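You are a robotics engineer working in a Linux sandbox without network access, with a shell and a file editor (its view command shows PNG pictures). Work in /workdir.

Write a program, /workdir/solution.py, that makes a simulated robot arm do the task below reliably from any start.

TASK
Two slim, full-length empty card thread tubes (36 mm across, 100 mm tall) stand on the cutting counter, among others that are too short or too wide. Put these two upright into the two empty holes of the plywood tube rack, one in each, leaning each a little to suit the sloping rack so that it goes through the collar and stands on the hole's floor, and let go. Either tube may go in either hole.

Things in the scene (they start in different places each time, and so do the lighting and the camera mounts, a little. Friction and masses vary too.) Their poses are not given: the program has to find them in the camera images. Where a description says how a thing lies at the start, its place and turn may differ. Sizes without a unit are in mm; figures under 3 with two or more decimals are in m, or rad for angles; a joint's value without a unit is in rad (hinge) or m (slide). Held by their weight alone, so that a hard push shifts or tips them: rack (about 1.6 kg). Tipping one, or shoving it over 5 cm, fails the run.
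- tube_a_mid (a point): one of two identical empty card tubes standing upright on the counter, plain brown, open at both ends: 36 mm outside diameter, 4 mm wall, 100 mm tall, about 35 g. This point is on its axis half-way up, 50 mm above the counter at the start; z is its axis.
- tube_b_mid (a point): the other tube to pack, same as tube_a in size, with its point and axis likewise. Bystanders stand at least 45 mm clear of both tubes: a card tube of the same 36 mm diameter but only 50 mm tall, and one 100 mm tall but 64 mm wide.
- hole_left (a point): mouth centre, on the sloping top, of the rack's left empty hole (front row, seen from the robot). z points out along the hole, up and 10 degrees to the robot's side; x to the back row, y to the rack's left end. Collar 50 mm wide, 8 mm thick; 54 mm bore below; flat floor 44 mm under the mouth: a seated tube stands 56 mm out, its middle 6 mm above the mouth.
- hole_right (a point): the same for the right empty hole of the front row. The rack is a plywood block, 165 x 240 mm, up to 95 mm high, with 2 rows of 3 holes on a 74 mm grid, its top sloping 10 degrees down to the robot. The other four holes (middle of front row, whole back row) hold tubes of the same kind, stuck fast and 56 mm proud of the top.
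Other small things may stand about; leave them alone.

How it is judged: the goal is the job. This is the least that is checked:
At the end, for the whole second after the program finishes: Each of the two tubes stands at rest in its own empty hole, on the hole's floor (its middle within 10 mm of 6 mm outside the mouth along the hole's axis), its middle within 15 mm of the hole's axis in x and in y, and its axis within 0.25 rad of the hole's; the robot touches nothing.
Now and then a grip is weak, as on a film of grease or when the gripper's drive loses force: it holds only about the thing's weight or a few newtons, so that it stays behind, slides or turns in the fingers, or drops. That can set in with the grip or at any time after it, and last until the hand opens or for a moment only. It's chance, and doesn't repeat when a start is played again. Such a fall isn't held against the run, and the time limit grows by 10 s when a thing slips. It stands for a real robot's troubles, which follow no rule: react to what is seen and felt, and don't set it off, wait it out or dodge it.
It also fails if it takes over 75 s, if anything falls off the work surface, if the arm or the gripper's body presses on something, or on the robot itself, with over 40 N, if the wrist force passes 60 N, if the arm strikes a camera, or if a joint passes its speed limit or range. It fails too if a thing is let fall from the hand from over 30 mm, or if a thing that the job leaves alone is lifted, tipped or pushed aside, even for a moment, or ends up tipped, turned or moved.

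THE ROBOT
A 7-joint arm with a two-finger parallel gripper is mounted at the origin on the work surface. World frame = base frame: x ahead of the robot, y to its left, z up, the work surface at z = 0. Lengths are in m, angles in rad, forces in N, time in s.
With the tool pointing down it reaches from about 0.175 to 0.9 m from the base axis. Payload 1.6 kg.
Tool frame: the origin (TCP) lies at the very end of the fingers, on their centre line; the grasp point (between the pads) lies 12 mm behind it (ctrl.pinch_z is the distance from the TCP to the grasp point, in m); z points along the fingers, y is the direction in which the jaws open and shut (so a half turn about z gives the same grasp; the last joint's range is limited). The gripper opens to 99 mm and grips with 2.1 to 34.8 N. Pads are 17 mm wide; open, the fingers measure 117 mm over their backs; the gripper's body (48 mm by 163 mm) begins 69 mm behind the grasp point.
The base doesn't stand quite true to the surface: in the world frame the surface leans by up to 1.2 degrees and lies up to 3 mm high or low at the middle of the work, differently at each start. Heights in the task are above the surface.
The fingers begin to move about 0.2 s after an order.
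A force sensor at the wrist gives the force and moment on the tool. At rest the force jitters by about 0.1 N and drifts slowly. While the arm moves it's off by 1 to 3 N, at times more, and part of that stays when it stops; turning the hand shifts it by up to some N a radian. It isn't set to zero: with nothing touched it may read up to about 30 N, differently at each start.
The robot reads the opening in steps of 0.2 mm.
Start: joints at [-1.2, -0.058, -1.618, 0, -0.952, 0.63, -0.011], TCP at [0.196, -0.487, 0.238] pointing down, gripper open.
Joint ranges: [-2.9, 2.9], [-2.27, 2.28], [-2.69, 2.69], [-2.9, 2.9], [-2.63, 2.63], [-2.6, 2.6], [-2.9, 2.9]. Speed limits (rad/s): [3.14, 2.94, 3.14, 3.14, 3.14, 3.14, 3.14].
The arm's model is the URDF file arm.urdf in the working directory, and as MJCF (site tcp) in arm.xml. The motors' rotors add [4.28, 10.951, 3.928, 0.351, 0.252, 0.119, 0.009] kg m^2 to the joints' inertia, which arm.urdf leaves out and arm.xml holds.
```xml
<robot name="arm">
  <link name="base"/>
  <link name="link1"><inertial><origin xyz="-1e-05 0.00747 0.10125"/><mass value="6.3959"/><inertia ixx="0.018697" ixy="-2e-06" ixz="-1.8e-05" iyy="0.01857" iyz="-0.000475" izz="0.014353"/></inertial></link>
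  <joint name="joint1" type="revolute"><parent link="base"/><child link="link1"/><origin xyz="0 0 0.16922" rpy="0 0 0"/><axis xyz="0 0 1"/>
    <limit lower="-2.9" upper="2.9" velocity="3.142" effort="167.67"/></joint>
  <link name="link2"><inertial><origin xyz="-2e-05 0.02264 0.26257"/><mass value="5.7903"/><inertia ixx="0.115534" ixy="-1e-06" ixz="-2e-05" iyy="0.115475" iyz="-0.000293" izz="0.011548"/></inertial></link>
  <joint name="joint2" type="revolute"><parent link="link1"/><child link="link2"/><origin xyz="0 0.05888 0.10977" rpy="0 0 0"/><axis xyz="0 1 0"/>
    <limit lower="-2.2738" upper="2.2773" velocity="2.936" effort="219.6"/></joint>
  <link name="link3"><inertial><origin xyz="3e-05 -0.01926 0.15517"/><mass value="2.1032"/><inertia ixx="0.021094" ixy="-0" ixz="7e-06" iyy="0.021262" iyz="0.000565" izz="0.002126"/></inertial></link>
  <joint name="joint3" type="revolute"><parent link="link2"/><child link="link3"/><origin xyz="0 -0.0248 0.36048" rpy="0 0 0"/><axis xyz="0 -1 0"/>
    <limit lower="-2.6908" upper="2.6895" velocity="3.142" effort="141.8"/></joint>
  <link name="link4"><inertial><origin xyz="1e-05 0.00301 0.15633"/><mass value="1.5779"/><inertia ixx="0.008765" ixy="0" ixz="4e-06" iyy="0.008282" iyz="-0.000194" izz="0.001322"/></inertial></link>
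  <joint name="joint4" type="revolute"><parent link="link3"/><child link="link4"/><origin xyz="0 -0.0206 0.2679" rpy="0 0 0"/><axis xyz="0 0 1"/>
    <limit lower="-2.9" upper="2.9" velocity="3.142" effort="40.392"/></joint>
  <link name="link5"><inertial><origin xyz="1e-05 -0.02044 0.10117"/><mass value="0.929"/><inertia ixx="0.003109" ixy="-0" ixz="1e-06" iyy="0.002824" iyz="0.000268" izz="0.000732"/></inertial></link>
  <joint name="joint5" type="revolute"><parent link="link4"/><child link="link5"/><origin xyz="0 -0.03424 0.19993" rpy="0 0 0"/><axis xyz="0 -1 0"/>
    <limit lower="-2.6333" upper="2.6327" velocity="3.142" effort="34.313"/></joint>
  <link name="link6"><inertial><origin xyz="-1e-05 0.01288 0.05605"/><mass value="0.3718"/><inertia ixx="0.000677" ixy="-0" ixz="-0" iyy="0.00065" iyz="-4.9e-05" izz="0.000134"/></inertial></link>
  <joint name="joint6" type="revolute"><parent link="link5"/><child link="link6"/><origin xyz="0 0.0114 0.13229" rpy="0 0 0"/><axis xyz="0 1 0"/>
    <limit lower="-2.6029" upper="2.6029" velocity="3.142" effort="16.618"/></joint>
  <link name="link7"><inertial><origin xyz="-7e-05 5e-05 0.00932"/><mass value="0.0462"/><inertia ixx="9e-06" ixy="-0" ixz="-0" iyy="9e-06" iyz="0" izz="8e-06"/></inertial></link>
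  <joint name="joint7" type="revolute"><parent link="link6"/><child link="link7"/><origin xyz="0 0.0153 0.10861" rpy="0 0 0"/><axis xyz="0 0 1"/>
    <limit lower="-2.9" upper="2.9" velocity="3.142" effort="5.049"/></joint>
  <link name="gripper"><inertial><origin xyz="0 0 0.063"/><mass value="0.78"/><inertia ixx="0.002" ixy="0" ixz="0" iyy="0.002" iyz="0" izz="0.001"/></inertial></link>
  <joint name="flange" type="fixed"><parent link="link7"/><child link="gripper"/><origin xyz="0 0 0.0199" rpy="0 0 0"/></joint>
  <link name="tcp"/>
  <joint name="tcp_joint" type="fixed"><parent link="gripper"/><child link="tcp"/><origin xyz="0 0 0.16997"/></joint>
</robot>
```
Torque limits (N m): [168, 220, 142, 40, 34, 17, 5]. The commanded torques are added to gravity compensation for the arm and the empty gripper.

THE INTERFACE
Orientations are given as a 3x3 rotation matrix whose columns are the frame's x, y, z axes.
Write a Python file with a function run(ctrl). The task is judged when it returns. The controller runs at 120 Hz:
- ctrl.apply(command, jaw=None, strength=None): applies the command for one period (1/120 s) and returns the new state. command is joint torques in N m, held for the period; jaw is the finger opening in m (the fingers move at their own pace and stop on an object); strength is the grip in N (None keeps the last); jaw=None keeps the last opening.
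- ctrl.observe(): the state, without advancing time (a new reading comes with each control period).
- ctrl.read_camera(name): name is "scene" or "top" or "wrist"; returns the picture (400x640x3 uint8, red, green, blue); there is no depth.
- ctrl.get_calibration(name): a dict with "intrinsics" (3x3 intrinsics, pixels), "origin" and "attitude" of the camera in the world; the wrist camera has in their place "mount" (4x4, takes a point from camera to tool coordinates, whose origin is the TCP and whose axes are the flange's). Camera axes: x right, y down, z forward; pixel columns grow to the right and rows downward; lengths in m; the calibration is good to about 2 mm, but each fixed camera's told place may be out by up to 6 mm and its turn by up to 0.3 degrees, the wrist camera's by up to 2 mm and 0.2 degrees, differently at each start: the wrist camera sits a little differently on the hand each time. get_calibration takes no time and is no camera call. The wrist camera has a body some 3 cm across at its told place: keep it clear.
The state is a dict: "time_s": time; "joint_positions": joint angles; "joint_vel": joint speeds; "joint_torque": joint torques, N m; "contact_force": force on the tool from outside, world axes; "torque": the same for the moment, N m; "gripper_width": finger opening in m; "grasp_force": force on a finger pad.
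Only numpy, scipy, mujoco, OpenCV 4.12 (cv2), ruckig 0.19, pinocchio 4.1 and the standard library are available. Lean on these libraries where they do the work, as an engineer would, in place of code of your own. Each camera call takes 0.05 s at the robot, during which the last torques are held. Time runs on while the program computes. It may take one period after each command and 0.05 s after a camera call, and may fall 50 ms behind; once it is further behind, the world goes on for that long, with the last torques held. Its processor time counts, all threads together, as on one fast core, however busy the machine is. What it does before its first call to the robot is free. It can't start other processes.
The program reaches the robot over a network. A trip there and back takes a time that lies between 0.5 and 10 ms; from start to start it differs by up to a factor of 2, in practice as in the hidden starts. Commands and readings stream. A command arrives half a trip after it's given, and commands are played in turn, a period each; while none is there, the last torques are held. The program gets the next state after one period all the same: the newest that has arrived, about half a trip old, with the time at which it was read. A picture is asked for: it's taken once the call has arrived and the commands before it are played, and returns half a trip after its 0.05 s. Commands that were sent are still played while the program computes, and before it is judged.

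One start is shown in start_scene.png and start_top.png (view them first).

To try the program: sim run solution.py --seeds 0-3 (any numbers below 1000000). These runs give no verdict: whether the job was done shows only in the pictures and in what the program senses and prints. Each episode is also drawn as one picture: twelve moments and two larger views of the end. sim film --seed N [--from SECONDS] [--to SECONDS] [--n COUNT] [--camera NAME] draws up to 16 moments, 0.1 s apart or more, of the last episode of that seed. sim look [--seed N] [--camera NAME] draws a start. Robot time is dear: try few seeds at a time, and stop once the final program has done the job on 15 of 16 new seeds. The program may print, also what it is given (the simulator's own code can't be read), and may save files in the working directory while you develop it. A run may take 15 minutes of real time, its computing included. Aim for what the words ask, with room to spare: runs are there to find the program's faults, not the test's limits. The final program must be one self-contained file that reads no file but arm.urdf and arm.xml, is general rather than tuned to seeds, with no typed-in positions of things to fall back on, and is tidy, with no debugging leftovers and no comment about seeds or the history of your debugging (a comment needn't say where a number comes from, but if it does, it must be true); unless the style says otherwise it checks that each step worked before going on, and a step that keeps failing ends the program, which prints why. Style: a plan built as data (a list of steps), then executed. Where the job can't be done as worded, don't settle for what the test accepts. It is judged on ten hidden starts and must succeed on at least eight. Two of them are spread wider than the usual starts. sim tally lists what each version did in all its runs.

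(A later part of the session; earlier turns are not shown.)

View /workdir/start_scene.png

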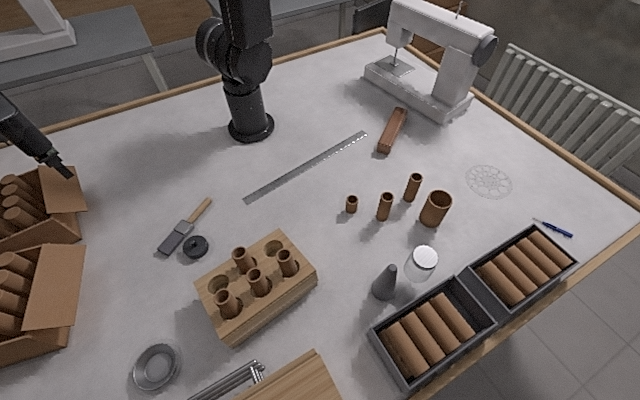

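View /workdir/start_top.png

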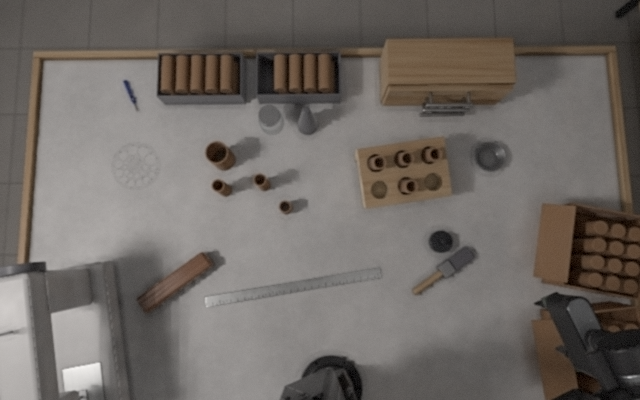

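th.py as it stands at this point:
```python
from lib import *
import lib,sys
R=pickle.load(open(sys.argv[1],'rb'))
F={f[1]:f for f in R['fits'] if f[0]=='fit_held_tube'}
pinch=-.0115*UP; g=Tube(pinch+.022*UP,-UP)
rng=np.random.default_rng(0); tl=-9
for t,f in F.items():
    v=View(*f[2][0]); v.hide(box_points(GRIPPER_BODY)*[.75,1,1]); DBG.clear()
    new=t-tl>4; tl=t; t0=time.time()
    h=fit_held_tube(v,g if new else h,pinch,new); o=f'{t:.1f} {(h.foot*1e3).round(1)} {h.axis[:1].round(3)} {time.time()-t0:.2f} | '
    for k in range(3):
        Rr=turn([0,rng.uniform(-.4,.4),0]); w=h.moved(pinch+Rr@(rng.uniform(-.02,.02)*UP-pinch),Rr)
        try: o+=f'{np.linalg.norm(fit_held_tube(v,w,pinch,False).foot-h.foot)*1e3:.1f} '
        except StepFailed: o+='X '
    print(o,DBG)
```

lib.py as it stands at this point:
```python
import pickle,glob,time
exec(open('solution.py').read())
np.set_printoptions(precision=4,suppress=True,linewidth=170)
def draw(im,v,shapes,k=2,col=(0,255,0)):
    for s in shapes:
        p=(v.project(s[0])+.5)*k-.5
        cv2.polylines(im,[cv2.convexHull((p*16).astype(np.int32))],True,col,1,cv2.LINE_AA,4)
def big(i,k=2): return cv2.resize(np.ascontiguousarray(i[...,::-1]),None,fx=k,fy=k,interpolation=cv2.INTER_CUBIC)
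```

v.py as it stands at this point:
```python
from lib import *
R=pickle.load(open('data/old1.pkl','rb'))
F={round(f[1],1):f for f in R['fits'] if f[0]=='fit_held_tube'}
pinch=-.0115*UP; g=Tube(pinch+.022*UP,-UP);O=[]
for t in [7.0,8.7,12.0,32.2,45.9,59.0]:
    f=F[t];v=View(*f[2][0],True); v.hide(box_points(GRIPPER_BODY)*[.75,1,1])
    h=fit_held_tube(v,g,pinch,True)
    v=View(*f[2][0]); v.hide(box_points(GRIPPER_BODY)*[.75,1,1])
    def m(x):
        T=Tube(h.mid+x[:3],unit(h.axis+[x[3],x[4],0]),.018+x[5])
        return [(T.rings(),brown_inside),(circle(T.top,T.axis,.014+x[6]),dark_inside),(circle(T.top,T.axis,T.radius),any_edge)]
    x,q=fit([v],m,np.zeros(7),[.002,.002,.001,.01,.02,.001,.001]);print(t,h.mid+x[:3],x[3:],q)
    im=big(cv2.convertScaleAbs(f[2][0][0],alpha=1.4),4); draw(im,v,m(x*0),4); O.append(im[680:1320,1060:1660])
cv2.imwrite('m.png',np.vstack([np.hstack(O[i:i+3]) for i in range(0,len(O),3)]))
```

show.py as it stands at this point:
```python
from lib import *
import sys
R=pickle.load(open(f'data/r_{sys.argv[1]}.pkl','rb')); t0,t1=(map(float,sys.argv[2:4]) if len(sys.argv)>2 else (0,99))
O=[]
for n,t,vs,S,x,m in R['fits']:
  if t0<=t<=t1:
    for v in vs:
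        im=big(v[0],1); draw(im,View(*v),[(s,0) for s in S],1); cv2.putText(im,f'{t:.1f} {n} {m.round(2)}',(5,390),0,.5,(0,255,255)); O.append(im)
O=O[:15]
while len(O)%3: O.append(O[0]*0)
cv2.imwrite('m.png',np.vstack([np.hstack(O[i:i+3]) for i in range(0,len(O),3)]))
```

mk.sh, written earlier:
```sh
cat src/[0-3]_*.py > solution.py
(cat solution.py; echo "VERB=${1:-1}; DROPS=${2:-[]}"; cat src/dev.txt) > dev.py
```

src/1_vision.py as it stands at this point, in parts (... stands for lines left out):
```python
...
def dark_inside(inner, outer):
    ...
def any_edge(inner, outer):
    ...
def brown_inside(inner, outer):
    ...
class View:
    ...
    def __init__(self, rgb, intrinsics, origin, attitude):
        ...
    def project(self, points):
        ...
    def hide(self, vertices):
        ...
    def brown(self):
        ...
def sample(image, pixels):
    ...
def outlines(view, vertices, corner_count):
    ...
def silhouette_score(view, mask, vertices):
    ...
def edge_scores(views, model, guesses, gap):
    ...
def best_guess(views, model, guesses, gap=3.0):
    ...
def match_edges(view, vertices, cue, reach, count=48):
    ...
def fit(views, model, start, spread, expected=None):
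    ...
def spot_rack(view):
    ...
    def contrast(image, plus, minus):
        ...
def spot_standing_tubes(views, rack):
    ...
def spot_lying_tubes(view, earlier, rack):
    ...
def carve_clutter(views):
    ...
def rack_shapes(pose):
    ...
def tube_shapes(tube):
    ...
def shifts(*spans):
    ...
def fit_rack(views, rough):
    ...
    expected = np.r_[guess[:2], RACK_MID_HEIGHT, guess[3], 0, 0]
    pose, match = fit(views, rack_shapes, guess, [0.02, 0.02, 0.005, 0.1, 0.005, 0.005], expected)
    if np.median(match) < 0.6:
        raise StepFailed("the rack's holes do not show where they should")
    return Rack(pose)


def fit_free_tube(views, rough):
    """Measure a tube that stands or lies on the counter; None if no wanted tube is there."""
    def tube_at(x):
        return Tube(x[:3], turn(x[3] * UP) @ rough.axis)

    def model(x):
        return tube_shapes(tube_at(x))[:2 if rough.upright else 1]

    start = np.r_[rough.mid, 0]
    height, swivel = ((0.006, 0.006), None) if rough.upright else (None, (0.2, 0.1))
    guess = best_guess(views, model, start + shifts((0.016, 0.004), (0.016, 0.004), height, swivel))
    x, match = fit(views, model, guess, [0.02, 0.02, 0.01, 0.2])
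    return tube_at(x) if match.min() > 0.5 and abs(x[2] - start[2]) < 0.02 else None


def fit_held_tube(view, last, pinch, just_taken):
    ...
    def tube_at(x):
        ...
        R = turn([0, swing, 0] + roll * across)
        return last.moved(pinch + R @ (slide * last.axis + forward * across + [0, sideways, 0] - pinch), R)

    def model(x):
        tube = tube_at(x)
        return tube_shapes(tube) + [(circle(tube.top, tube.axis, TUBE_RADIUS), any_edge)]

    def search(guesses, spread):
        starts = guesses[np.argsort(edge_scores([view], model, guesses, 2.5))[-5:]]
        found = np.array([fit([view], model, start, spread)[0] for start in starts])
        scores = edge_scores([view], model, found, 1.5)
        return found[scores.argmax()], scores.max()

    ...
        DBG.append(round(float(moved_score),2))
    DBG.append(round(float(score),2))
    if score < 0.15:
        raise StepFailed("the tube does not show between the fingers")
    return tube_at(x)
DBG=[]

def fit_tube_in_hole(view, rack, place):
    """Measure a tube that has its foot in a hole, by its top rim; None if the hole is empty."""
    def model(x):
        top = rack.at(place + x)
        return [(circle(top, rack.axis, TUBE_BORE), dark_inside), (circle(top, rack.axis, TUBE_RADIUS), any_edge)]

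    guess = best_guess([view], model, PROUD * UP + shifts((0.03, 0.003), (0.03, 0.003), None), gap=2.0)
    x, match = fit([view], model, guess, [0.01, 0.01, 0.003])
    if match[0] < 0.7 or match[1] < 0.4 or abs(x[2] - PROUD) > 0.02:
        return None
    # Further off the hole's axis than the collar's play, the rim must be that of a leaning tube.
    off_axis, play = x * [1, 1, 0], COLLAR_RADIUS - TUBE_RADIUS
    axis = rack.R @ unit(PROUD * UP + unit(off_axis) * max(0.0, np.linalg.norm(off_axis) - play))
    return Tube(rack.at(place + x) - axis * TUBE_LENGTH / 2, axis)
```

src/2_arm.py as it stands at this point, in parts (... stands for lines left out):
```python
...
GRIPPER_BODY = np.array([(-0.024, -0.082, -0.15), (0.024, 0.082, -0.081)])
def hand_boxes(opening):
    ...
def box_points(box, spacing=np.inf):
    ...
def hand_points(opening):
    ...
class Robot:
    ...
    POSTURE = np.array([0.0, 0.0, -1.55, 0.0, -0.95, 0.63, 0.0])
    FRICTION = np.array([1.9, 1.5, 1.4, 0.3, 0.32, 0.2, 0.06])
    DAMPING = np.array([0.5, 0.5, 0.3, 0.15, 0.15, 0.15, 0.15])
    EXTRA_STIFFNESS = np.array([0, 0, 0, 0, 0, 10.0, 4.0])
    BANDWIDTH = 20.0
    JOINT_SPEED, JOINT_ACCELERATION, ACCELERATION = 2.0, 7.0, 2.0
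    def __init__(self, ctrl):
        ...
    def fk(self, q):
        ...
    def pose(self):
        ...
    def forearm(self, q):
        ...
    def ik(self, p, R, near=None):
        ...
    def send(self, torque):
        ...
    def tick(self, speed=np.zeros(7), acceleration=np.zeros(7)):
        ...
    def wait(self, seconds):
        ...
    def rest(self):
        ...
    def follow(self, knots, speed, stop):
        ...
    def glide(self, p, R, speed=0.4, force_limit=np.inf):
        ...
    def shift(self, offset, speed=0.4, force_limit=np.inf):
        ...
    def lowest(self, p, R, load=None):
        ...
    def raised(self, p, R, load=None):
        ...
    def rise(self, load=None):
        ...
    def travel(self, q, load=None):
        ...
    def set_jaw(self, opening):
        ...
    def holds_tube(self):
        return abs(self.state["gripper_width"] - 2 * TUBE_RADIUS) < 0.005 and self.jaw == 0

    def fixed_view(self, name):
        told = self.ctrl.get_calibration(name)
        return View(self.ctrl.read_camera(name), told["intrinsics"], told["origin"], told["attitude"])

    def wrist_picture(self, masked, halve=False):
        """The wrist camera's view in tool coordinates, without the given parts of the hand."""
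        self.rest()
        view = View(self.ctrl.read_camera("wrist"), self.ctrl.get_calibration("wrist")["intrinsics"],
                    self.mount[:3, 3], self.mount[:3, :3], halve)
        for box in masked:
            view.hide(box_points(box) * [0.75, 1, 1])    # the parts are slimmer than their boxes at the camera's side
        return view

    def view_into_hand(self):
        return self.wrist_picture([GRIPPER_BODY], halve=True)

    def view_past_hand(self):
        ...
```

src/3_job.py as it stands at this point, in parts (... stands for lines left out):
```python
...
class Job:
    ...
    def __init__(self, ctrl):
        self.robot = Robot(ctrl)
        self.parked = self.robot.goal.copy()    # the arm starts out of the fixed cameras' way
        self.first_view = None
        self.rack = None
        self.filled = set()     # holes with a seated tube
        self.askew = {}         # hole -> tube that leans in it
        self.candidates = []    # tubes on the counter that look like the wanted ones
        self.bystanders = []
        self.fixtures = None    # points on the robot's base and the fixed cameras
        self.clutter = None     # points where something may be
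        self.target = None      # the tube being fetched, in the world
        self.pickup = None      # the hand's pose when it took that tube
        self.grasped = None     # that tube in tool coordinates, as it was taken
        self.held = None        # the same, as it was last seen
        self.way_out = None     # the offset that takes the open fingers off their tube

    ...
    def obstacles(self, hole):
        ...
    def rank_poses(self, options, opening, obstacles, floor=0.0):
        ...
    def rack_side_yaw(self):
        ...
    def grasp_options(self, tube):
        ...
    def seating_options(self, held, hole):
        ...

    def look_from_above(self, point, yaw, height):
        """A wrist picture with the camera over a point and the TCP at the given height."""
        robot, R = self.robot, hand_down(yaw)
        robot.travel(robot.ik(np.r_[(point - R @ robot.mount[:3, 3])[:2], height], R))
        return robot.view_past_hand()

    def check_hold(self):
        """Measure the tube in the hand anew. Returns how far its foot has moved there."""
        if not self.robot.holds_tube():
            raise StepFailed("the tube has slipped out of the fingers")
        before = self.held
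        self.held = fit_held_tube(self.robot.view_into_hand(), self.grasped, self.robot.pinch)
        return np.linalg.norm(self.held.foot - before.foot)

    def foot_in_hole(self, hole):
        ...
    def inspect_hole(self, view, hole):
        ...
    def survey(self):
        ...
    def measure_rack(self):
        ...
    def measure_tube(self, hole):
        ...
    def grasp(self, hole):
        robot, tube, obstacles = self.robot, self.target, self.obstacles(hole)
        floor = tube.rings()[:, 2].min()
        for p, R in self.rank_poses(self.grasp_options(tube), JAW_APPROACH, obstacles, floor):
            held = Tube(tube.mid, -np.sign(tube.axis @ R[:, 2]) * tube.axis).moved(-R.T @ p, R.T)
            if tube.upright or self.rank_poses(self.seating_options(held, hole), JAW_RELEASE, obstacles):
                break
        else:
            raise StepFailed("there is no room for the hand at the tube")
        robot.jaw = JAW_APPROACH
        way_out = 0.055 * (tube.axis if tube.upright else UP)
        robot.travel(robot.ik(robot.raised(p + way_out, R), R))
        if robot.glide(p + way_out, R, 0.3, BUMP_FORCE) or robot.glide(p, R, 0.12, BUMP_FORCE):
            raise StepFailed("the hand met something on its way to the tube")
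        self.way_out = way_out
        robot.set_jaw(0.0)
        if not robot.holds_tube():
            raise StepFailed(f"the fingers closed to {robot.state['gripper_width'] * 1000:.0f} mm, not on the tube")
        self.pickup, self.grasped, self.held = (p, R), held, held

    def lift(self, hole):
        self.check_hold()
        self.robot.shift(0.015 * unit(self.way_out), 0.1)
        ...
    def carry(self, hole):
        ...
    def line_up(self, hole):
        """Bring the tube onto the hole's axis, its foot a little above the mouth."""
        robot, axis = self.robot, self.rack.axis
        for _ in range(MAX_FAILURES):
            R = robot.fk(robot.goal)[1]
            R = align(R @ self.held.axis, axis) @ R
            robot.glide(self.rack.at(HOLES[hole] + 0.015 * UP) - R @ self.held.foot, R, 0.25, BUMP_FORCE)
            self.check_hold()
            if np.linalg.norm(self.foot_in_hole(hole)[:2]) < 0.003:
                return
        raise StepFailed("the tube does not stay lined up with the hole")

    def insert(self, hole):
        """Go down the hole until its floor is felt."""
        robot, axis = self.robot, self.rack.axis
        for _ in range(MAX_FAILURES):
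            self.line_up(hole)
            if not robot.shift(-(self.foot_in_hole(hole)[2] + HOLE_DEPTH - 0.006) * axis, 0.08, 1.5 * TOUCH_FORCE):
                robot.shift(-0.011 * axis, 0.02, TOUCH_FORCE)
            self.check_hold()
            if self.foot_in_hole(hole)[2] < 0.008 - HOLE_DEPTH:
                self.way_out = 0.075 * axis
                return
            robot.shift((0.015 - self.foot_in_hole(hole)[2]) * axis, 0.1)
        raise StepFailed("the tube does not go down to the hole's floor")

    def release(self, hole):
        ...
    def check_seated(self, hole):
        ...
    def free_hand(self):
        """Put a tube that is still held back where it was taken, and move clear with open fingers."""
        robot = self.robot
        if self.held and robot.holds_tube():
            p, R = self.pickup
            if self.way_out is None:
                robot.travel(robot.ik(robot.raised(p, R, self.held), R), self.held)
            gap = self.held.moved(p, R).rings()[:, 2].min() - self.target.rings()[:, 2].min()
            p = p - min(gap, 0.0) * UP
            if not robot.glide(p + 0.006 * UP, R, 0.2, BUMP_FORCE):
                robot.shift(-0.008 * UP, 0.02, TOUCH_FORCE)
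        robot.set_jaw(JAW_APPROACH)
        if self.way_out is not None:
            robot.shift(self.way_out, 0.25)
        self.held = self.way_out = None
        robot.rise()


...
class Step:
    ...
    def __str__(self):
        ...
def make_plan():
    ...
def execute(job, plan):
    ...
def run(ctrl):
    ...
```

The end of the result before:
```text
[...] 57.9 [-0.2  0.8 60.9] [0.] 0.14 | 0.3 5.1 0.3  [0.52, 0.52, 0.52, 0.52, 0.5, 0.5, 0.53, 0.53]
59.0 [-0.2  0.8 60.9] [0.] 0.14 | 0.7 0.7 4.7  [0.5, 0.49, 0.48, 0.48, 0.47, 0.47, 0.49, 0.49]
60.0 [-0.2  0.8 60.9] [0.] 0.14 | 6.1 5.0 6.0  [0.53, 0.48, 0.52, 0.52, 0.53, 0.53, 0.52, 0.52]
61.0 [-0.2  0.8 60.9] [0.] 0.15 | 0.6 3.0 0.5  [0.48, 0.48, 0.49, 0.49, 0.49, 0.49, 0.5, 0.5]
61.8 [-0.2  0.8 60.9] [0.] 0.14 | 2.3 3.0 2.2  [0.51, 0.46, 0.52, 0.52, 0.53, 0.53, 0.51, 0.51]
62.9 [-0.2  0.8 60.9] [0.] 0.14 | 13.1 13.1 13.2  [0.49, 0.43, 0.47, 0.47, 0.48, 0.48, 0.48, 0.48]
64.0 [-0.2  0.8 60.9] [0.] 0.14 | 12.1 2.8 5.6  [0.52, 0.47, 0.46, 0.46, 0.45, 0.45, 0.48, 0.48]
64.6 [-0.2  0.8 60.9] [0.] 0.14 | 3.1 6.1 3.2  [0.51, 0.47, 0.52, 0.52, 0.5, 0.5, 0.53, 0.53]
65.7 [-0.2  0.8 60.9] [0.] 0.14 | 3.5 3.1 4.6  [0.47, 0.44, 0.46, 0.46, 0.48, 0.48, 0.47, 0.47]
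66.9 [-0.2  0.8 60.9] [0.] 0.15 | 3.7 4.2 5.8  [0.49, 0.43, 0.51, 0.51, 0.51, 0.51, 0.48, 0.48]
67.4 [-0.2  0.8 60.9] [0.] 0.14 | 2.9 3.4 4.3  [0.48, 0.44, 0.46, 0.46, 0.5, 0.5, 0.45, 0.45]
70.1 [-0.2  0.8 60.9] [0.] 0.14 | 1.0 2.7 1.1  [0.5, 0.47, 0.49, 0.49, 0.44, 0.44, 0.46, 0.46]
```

```bash
cd /workdir; python3 - <<'E'
s=open('src/1_vision.py').read()
a=s.index('    def search(guesses, spread)'); b=s.index('def fit_tube_in_hole')
s=s[:a]+'''    def search(guesses, spread, credit=1.0):
        starts = guesses[np.argsort(edge_scores([view], model, guesses, 2.5))[-4:]]
        found = np.array([fit([view], model, start, spread)[0] for start in starts])
        scores = credit * edge_scores([view], model, found, 1.5)
        return scores.max(), found[scores.argmax()]

    if just_taken:
        score, x = search(shifts(None, None, (0.004, 0.001), (0.003, 0.0006), (0.02, 0.01)),
                          [0.001, 0.005, 0.001, 0.001, 0.01])
    else:
        # Seen from this end, a slide with a swing can look like no move at all: simpler accounts get more credit.
        unmoved = edge_scores([view], model, shifts(None, None, *[(0.0005, 0.0005)] * 2, (0.01, 0.01)), 1.5)
        slides, swings, settled = (0.038, 0.002), (0.6, 0.04), [0.0001, 0.0001, 0.002]
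        score, x = max((unmoved.max(), np.zeros(5)),
                       search(shifts(slides, None, None, None, None), [0.003, 0.001, *settled], 0.87),
                       search(shifts(slides, swings, None, None, None), [0.003, 0.03, *settled], 0.72),
                       key=lambda account: account[0])
    DBG.append(round(float(score),2))
    if score < 0.12:
        raise StepFailed("the tube does not show between the fingers")
    return tube_at(x)
DBG=[]

'''+s[b:]
s=s.replace('''def fit_free_tube(views, rough):
    """Measure a tube that stands or lies on the counter; None if no wanted tube is there."""''','''def fit_free_tube(views, rough):
    """Measure a tube that stands or lies on the counter; None if no wanted tube is there.

    It takes two views to correct the tube's height.
    """''')
s=s.replace('''    start = np.r_[rough.mid, 0]
    height, swivel = ((0.006, 0.006), None) if rough.upright else (None, (0.2, 0.1))
''','''    start, stereo = np.r_[rough.mid, 0], len(views) > 1
    height = (0.006, 0.006) if stereo else None
    swivel = None if rough.upright else (0.2, 0.1)
''').replace("[0.02, 0.02, 0.01, 0.2])","[0.02, 0.02, 0.01 if stereo else 1e-5, 0.2])")
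open('src/1_vision.py','w').write(s)
s=open('src/2_arm.py').read()
s=s.replace(", halve=False","").replace(", halve=True","").replace(", halve)",")")
open('src/2_arm.py','w').write(s)
s=open('src/3_job.py').read()
s=s.replace("def check_hold(self):","def check_hold(self, just_taken=False):").replace("self.grasped, self.robot.pinch)","before, self.robot.pinch, just_taken)")
s=s.replace("        self.grasped = None     # that tube in tool coordinates, as it was taken\n        self.held = None        # the same, as it was last seen","        self.held = None        # that tube while it is in the hand, in tool coordinates")
s=s.replace('''        if robot.glide(p + way_out, R, 0.3, BUMP_FORCE) or robot.glide(p, R, 0.12, BUMP_FORCE):
            raise StepFailed("the hand met something on its way to the tube")
        self.way_out = way_out
''','''        if robot.glide(p + way_out, R, 0.3, BUMP_FORCE):
            raise StepFailed("the hand met something on its way to the tube")
        if tube.upright and hole not in self.askew:
            self.target = fit_free_tube([robot.view_past_hand()], tube) or tube
            p = p + self.target.mid - tube.mid
        self.way_out = way_out
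        if robot.glide(p, R, 0.12, BUMP_FORCE):
            raise StepFailed("the fingers met something beside the tube")
''')
s=s.replace('''        self.pickup, self.grasped, self.held = (p, R), held, held

    def lift(self, hole):
        self.check_hold()
''','''        self.pickup, self.held = (p, R), held
        self.check_hold(just_taken=True)

    def lift(self, hole):
''')
s=s.replace('''        for _ in range(MAX_FAILURES):
            self.line_up''','''        for _ in range(2):
            self.line_up''').replace("0.02, TOUCH_FORCE","0.015, TOUCH_FORCE")
open('src/3_job.py','w').write(s)
E
sh mk.sh; python3 th.py data/old1.pkl | awk 'NR%2'
sed -i '/DBG.append/d; s/^DBG=\[\]$//' src/1_vision.py
python3 - <<'E'
s=open('/workdir/src/dev.txt').read()
s=s.replace("    if VERB: print('    ',n,x","    if n=='fit_held_tube': return x,m\n    if VERB: print('    ',n,x")
s=s.replace("_sst=spot","""_fh=fit_held_tube
def fit_held_tube(v,last,*a):
    m=lambda t: tube_shapes(t) + [(circle(t.top, t.axis, TUBE_RADIUS), any_edge)]
    h=last
    try: h=_fh(v,last,*a)
    finally:
        sc=edge_scores([v],m,[last,h],1.5)
        if (VERB and a[1]) or (not a[1] and np.linalg.norm(h.foot-last.foot)>1e-5) or sc[1]<.35: print('     held',round(CUR['t'],1),(h.foot*1e3).round(1),h.axis.round(2),sc.round(2))
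        REC['fits'].append(('fit_held_tube',CUR['t'],[(v.rgb,v.K0,v.origin,v.attitude)],[s[0] for s in m(h)],h.foot,sc))
    return h
_sst=spot""")
open('/workdir/src/dev.txt','w').write(s)
E
sh mk.sh; sim run dev.py --seeds 2-5
```

```text
7.0 [-0.3  1.2 61. ] [0.001] 0.08 | 11.8 1.3 3.5  [0.49, 0.39, 0.35, 0.36]
8.7 [-0.3  1.2 61. ] [0.001] 0.21 | 0.4 1.9 3.6  [0.49, 0.34, 0.33, 0.35]
10.8 [-0.3  1.2 61. ] [0.001] 0.20 | 12.2 4.1 10.6  [0.56, 0.38, 0.37, 0.37]
13.2 [-0.3  1.2 61. ] [0.001] 0.20 | 0.9 12.0 11.1  [0.5, 0.4, 0.39, 0.39]
15.1 [-0.3  1.2 61. ] [0.001] 0.21 | 11.2 8.8 11.2  [0.55, 0.39, 0.37, 0.39]
17.6 [-0.3  1.2 61. ] [0.001] 0.21 | 7.3 4.7 14.0  [0.52, 0.44, 0.4, 0.51]
32.8 [ 3.3  1.6 60.9] [-0.002] 0.21 | 4.5 0.1 1.1  [0.62, 0.49, 0.52, 0.43]
44.9 [ 4.5  1.  61.1] [-0.004] 0.21 | 6.5 1.1 1.3  [0.6, 0.46, 0.44, 0.45]
47.6 [ 4.5  1.  61.1] [-0.004] 0.21 | 0.8 0.7 2.5  [0.59, 0.4, 0.4, 0.47]
51.0 [ 4.5  1.  61.1] [-0.004] 0.21 | 1.3 1.9 3.6  [0.53, 0.39, 0.37, 0.36]
57.9 [ 0.1  0.6 61.2] [-0.] 0.20 | 1.6 1.3 0.4  [0.53, 0.36, 0.35, 0.37]
60.0 [ 0.1  0.6 61.2] [-0.] 0.21 | 5.1 3.9 5.3  [0.5, 0.38, 0.39, 0.38]
61.8 [ 0.1  0.6 61.2] [-0.] 0.20 | 6.9 2.9 6.2  [0.53, 0.42, 0.38, 0.43]
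64.0 [ 0.1  0.6 61.2] [-0.] 0.21 | 3.7 11.8 8.9  [0.52, 0.34, 0.33, 0.39]
65.7 [ 0.1  0.6 61.2] [-0.] 0.20 | 5.1 11.8 13.8  [0.46, 0.34, 0.36, 0.38]
67.4 [ 0.1  0.6 61.2] [-0.] 0.20 | 4.1 4.5 4.0  [0.48, 0.35, 0.36, 0.32]
seed 2: ran (32.97 s, 3.48 s of it while the program computed)
  peaks (forces smoothed over 0.04 s; joint_speed as a share of its limit): {'wrist_N': 5.78, 'joint_speed': 0.64}
  printed:
    key 371963
    0.0 survey
        tubes [([0.44, 0.39], 0.018, 0.1, 0.97), ([0.57, 0.17], 0.018, 0.1, 0.95), ([0.62, 0.36], 0.018, 0.05, 0.52), ([0.44, 0.11], 0.032, 0.1, 0.47)] rack [ 0.632  -0.168   0.0807 -0.1396]
    0.1 measure_rack
         rack_shapes [ 0.6264 -0.1687  0.075  -0.1678  0.0112 -0.0015] [0.9  0.95 0.9  0.67 0.94 0.96]
         fit_tube_in_hole [0.0165 0.0095 0.0564] [0.17 0.65]
         fit_tube_in_hole [ 0.0122 -0.0066  0.0582] [0.29 0.6 ]
    2.9 measure_tube right
         fit_free_tube [0.4386 0.3897 0.0465 0.    ] [0.81 0.61]
    5.1 grasp right
         fit_free_tube [0.4379 0.391  0.0465 0.    ] [1.   0.92]
         held 7.8 [ 0.   0.2 59.4] [-0.  0. -1.] [0.62 0.67]
    7.8 lift right
    9.5 carry right
    12.0 insert right
         foot [-0.0006  0.0001 -0.0491]
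    16.1 release right
    17.3 check_seated right
         fit_tube_in_hole [-0.0003 -0.0002  0.053 ] [1.   0.88]
    18.2 measure_tube left
         fit_free_tube [0.5692 0.1707 0.0492 0.    ] [0.97 0.8 ]
    20.2 grasp left
         fit_free_tube [0.5694 0.171  0.0492 0.    ] [0.94 1.  ]
         held 22.9 [-0.   1.5 60.7] [-0.   -0.01 -1.  ] [0.65 0.71]
    22.9 lift left
    24.5 carry left
    25.8 insert left
         foot [ 0.0002  0.0001 -0.0449]
    29.4 release left
    30.6 check_seated left
         fit_tube_in_hole [-0.0012  0.0014  0.0539] [1.  0.6]
    31.5 s: both tubes stand in the rack.
seed 3: ran (31.27 s, 3.54 s of it while the program computed)
  peaks (forces smoothed over 0.04 s; joint_speed as a share of its limit): {'wrist_N': 6.55, 'joint_speed': 0.64}
  printed:
    key 364495
    0.0 survey
        tubes [([0.53, 0.11], 0.018, 0.1, 0.93), ([0.54, 0.24], 0.018, 0.1, 0.89), ([0.61, 0.35], 0.018, 0.05, 0.51), ([0.44, 0.29], 0.032, 0.1, 0.47)] rack [ 0.58   -0.104   0.0807  0.    ]
    0.1 measure_rack
         rack_shapes [ 0.5798 -0.0998  0.0765  0.0314  0.005  -0.0113] [0.98 0.94 0.85 0.69 0.94 1.  ]
         fit_tube_in_hole [0.0121 0.0032 0.0554] [0.25 0.52]
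         fit_tube_in_hole [ 0.0134 -0.0071  0.0584] [0.23 0.56]
    2.8 measure_tube right
         fit_free_tube [0.5319 0.1126 0.0468 0.    ] [0.89 0.74]
    4.5 grasp right
         fit_free_tube [0.5318 0.1127 0.0468 0.    ] [0.94 1.  ]
         held 7.2 [ 0.4  1.5 60.5] [-0.   -0.01 -1.  ] [0.77 0.82]
    7.2 lift right
    8.8 carry right
    10.2 insert right
         foot [ 0.0002 -0.     -0.0449]
    13.8 release right
    15.0 check_seated right
         fit_tube_in_hole [-0.0006  0.0007  0.0531] [1.  0.9]
    15.9 measure_tube left
         fit_free_tube [0.5401 0.2417 0.0461 0.    ] [0.86 0.66]
    17.9 grasp left
         fit_free_tube [0.5398 0.2417 0.0461 0.    ] [0.88 1.  ]
         held 20.9 [ 0.   2.3 60.2] [-0.   -0.02 -1.  ] [0.7  0.73]
    20.9 lift left
    22.6 carry left
    24.0 insert left
         foot [ 0.0001  0.0001 -0.0459]
    27.7 release left
    28.9 check_seated left
         fit_tube_in_hole [-0.0019  0.0017  0.0526] [0.98 0.92]
    29.7 s: both tubes stand in the rack.
seed 4: ran (32.48 s, 3.45 s of it while the program computed)
  peaks (forces smoothed over 0.04 s; joint_speed as a share of its limit): {'wrist_N': 6.27, 'joint_speed': 0.64}
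  printed:
    key 380790
    0.0 survey
        tubes [([0.55, 0.11], 0.018, 0.1, 0.9), ([0.4, 0.34], 0.018, 0.1, 0.82), ([0.35, 0.39], 0.018, 0.1, 0.52), ([0.24, 0.46], 0.018, 0.1, 0.48)] rack [ 0.476  -0.048   0.0807 -0.1396]
    0.1 measure_rack
         rack_shapes [ 0.4804 -0.0474  0.0798 -0.1676  0.0003  0.0071] [0.98 0.99 0.93 0.71 0.9  0.95]
         fit_tube_in_hole [0.0117 0.0064 0.054 ] [0.   0.85]
         fit_tube_in_hole [ 0.006  -0.0087  0.0556] [0.19 0.46]
    3.0 measure_tube right
         fit_free_tube [0.5576 0.1087 0.0476 0.    ] [0.95 0.78]
    4.8 grasp right
         fit_free_tube [0.5574 0.109  0.0476 0.    ] [0.96 1.  ]
         held 7.4 [ 0.3 -0.4 60.6] [ 0.    0.02 -1.  ] [0.51 0.74]
    7.4 lift right
    9.1 carry right
    10.4 insert right
         foot [ 0.0003  0.0001 -0.045 ]
    13.9 release right
    15.1 check_seated right
         fit_tube_in_hole [0.0005 0.0007 0.0535] [1.   0.88]
    16.0 measure_tube left
         fit_free_tube [0.4047 0.3382 0.0482 0.    ] [0.97 0.83]
    18.1 grasp left
         fit_free_tube [0.4035 0.3388 0.0482 0.    ] [0.88 0.88]
         held 21.4 [ 1.   0.4 61.2] [-0.    0.01 -1.  ] [0.38 0.53]
    21.4 lift left
    23.1 carry left
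    24.8 insert left
         held 28.9 [ 1.   0.4 56.2] [-0.    0.01 -1.  ] [0.19 0.61]
         foot [ 0.0001  0.     -0.044 ]
    28.9 release left
    30.1 check_seated left
         fit_tube_in_hole [0.0008 0.0015 0.0528] [1.   0.96]
    31.0 s: both tubes stand in the rack.
seed 5: ran (31.37 s, 3.42 s of it while the program computed)
  peaks (forces smoothed over 0.04 s; joint_speed as a share of its limit): {'wrist_N': 6.52, 'joint_speed': 0.64}
  printed:
    key 375367
    0.0 survey
        tubes [([0.6, 0.19], 0.018, 0.1, 0.96), ([0.43, 0.18], 0.018, 0.1, 0.96), ([0.49, 0.32], 0.018, 0.05, 0.56), ([0.36, 0.41], 0.018, 0.05, 0.49)] rack [ 0.552  -0.072   0.0807  0.1396]
    0.1 measure_rack
         rack_shapes [ 0.5534 -0.0734  0.0747  0.1166  0.0092  0.0021] [0.62 0.8  0.79 0.73 0.88 1.  ]
         fit_tube_in_hole [0.0125 0.0062 0.0572] [0.29 0.71]
         fit_tube_in_hole [ 0.0116 -0.006   0.0561] [0.   0.75]
    2.7 measure_tube right
         fit_free_tube [0.5995 0.1859 0.0491 0.    ] [1.   0.94]
    4.6 grasp right
         fit_free_tube [0.6001 0.1871 0.0491 0.    ] [0.94 0.96]
         held 7.8 [ 0.4  1.4 61.2] [-0.   -0.01 -1.  ] [0.57 0.58]
    7.8 lift right
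    9.5 carry right
    11.0 insert right
         foot [ 0.0001 -0.0001 -0.0461]
    14.7 release right
    15.9 check_seated right
         fit_tube_in_hole [-0.0001  0.0003  0.0524] [0.96 0.81]
    16.8 measure_tube left
         fit_free_tube [0.4271 0.1787 0.0487 0.    ] [0.97 0.96]
    18.7 grasp left
         fit_free_tube [0.4274 0.179  0.0487 0.    ] [0.77 0.92]
         held 21.4 [ 0.2 -1.8 60.8] [ 0.    0.02 -1.  ] [0.43 0.48]
    21.4 lift left
    23.0 carry left
    24.2 insert left
         foot [ 0.0003  0.     -0.0447]
    27.8 release left
    29.0 check_seated left
         fit_tube_in_hole [0.0022 0.0014 0.054 ] [0.9 0.6]
    29.9 s: both tubes stand in the rack.
seed 2 drawn, picture: /workdir/pics/film_7_2.png
seed 3 drawn, picture: /workdir/pics/film_7_3.png
seed 4 drawn, picture: /workdir/pics/film_7_4.png
seed 5 drawn, picture: /workdir/pics/film_7_5.png
4 run
```

```bash
cd /workdir; cat > v.py <<'E'
from lib import *
for k,a,b in [(371963,14.4,16.2),(380790,27.6,29)]:
    L=np.array(pickle.load(open(f'data/r_{k}.pkl','rb'))['log']); print(L[(L[:,0]>a)&(L[:,0]<b)][::12,:6])
import lib
_f=lib.fit
def f2(v,mo,*a):
    x,m=_f(v,mo,*a);print('   ',x,m,edge_scores(v,mo,[x],1.5));return x,m
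lib.fit=f2
for k in (371963,364495,380790,375367):
    F=pickle.load(open(f'data/r_{k}.pkl','rb'))['fits']
    V=[View(*v) for v in F[0][2]]; T=spot_standing_tubes(V,Rack(F[0][4]))
    for f in F:
      if f[0]=='fit_free_tube' and len(f[2])==2:
        W=[View(*v) for v in f[2]]
        for w in W:
            for b in hand_boxes(.058): w.hide(box_points(b))
        for t,l in T:
            if np.linalg.norm(t.mid[:2]-f[4][:2])<.16:
                print(k,t.mid,t.radius,round(l,2),end=''); print('  ->',fit_free_tube(W,Tube(t.foot+.05*UP,UP)) is not None)
E
python3 v.py; python3 show.py 371963 0 19
```

View /workdir/m.png

```text
[[14.4083  0.0353 24.9888 -0.0398 -2.5024 -8.5034]
 [14.5083  0.0353 24.9889 -0.29   -2.4007 -8.8583]
 [14.6083  0.0353 24.989  -0.1744 -2.1002 -8.3443]
 [14.7083  0.0353 24.9889 -0.1448 -1.9348 -8.4153]
 [14.8083  0.0353 24.9889 -0.3216 -2.0644 -8.5983]
 [14.9083  0.0353 24.9892 -0.5168 -2.1344 -8.2972]
 [15.0083  0.0353 24.9887 -0.4924 -2.0979 -8.2728]
 [15.1083  0.0353 24.9893 -0.9787 -1.807  -8.4612]
 [15.2083  0.0353 24.9888 -0.3146 -1.8482 -8.5814]
 [15.3083  0.0353 24.9894 -0.3017 -2.1204 -8.2827]
 [15.4083  0.0353 24.9887 -0.0673 -2.3028 -8.0691]
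 [15.5083  0.0353 24.9892 -0.6485 -1.7616 -7.9814]
 [15.6083  0.0353 24.989  -0.5491 -2.1018 -8.0408]
 [15.7083  0.0353 24.9889 -0.2149 -2.2714 -8.3633]
 [15.8083  0.0353 24.9885 -0.3545 -2.0498 -8.6133]
 [15.9083  0.0353 24.9888 -0.4178 -1.9358 -8.3204]
 [16.0083  0.0353 24.9886 -0.495  -2.0485 -8.3391]
 [16.1083  0.0353 24.989  -0.734  -2.1177 -8.2049]]
[[27.6083  0.0344 24.9996 -7.2326 -0.0688 -2.1429]
 [27.7083  0.0344 24.9991 -6.5533 -0.3945 -2.3449]
 [27.8083  0.0344 24.9997 -7.0441 -0.1358 -2.2768]
 [27.9083  0.0344 24.9994 -6.9042 -0.0066 -2.1309]
 [28.0083  0.0344 24.9995 -7.0464 -0.4112 -2.349 ]
 [28.1083  0.0344 24.9996 -6.9962 -0.1867 -2.7654]
 [28.2083  0.0344 24.9995 -7.1579 -0.221  -2.7928]
 [28.3083  0.0344 24.9997 -7.1308 -0.224   0.0511]
 [28.4083  0.0344 25.0008 -7.2082  0.0549  1.0292]
 [28.5083  0.0344 24.9997 -7.3064 -0.3053  0.572 ]
 [28.6083  0.0344 25.0001 -7.3726 -0.3372  0.9389]
 [28.7083  0.0344 24.9997 -7.0664 -0.2767  0.9411]
 [28.8083  0.0344 24.9994 -6.9152 -0.1829  1.0585]
 [28.9083  0.0344 24.9994 -6.7499 -0.3782  0.7631]]
371963 [0.442 0.387 0.05 ] 0.018 0.97    [0.4386 0.3897 0.0465 0.    ] [0.8125 0.6146] [0.8095]
  -> True
371963 [0.334 0.366 0.025] 0.018 0.47    [0.3334 0.3621 0.044  0.    ] [0.2812 0.2396] [0.1302]
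  -> False
371963 [0.298 0.363 0.05 ] 0.032 0.27    [0.3127 0.375  0.0477 0.    ] [0.2083 0.3125] [0.1202]
  -> False
371963 [0.574 0.168 0.05 ] 0.018 0.95    [0.5692 0.1707 0.0492 0.    ] [0.9688 0.8021] [0.8317]
  -> True
371963 [0.436 0.108 0.05 ] 0.032 0.47    [0.4263 0.1204 0.0541 0.    ] [0.5506 0.4886] [0.3743]
  -> False
364495 [0.532 0.108 0.05 ] 0.018 0.93    [0.5319 0.1126 0.0468 0.    ] [0.8854 0.7396] [0.7717]
  -> True
364495 [0.541 0.237 0.05 ] 0.018 0.89    [0.54   0.2424 0.0477 0.    ] [0.7292 0.8646] [0.8085]
  -> True
364495 [0.532 0.108 0.05 ] 0.018 0.93    [0.52  0.12  0.056 0.   ] [0. 0.] [0.0047]
  -> False
364495 [0.541 0.237 0.05 ] 0.018 0.89    [0.5401 0.2417 0.0461 0.    ] [0.8646 0.6562] [0.8171]
  -> True
364495 [0.61  0.354 0.025] 0.018 0.51    [0.6028 0.3441 0.0393 0.    ] [0.2292 0.3021] [0.2816]
  -> False
364495 [0.439 0.288 0.05 ] 0.032 0.47    [0.4485 0.2869 0.0463 0.    ] [0.4271 0.5938] [0.3097]
  -> False
380790 [0.55  0.108 0.05 ] 0.018 0.9    [0.5576 0.1087 0.0476 0.    ] [0.9479 0.7812] [0.7987]
  -> True
380790 [0.604 0.204 0.025] 0.018 0.46    [0.6091 0.1939 0.0395 0.    ] [0.2396 0.2604] [0.227]
  -> False
380790 [0.397 0.342 0.05 ] 0.018 0.82    [0.4047 0.3382 0.0482 0.    ] [0.9688 0.8333] [0.8273]
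  -> True
380790 [0.346 0.39  0.05 ] 0.018 0.52    [0.3418 0.3903 0.0486 0.    ] [0.3646 0.1875] [0.096]
  -> False
375367 [0.598 0.186 0.05 ] 0.018 0.96    [0.5995 0.1859 0.0491 0.    ] [1.     0.9375] [0.8339]
  -> True
375367 [0.664 0.243 0.05 ] 0.032 0.47    [0.6554 0.2516 0.0564 0.    ] [0.4479 0.4583] [0.3227]
  -> False
375367 [0.427 0.18  0.05 ] 0.018 0.96    [0.4271 0.1787 0.0487 0.    ] [0.9688 0.9583] [0.8593]
  -> True
375367 [0.487 0.318 0.025] 0.018 0.56    [0.4899 0.3185 0.0495 0.    ] [0.5104 0.0312] [0.2354]
  -> False
```

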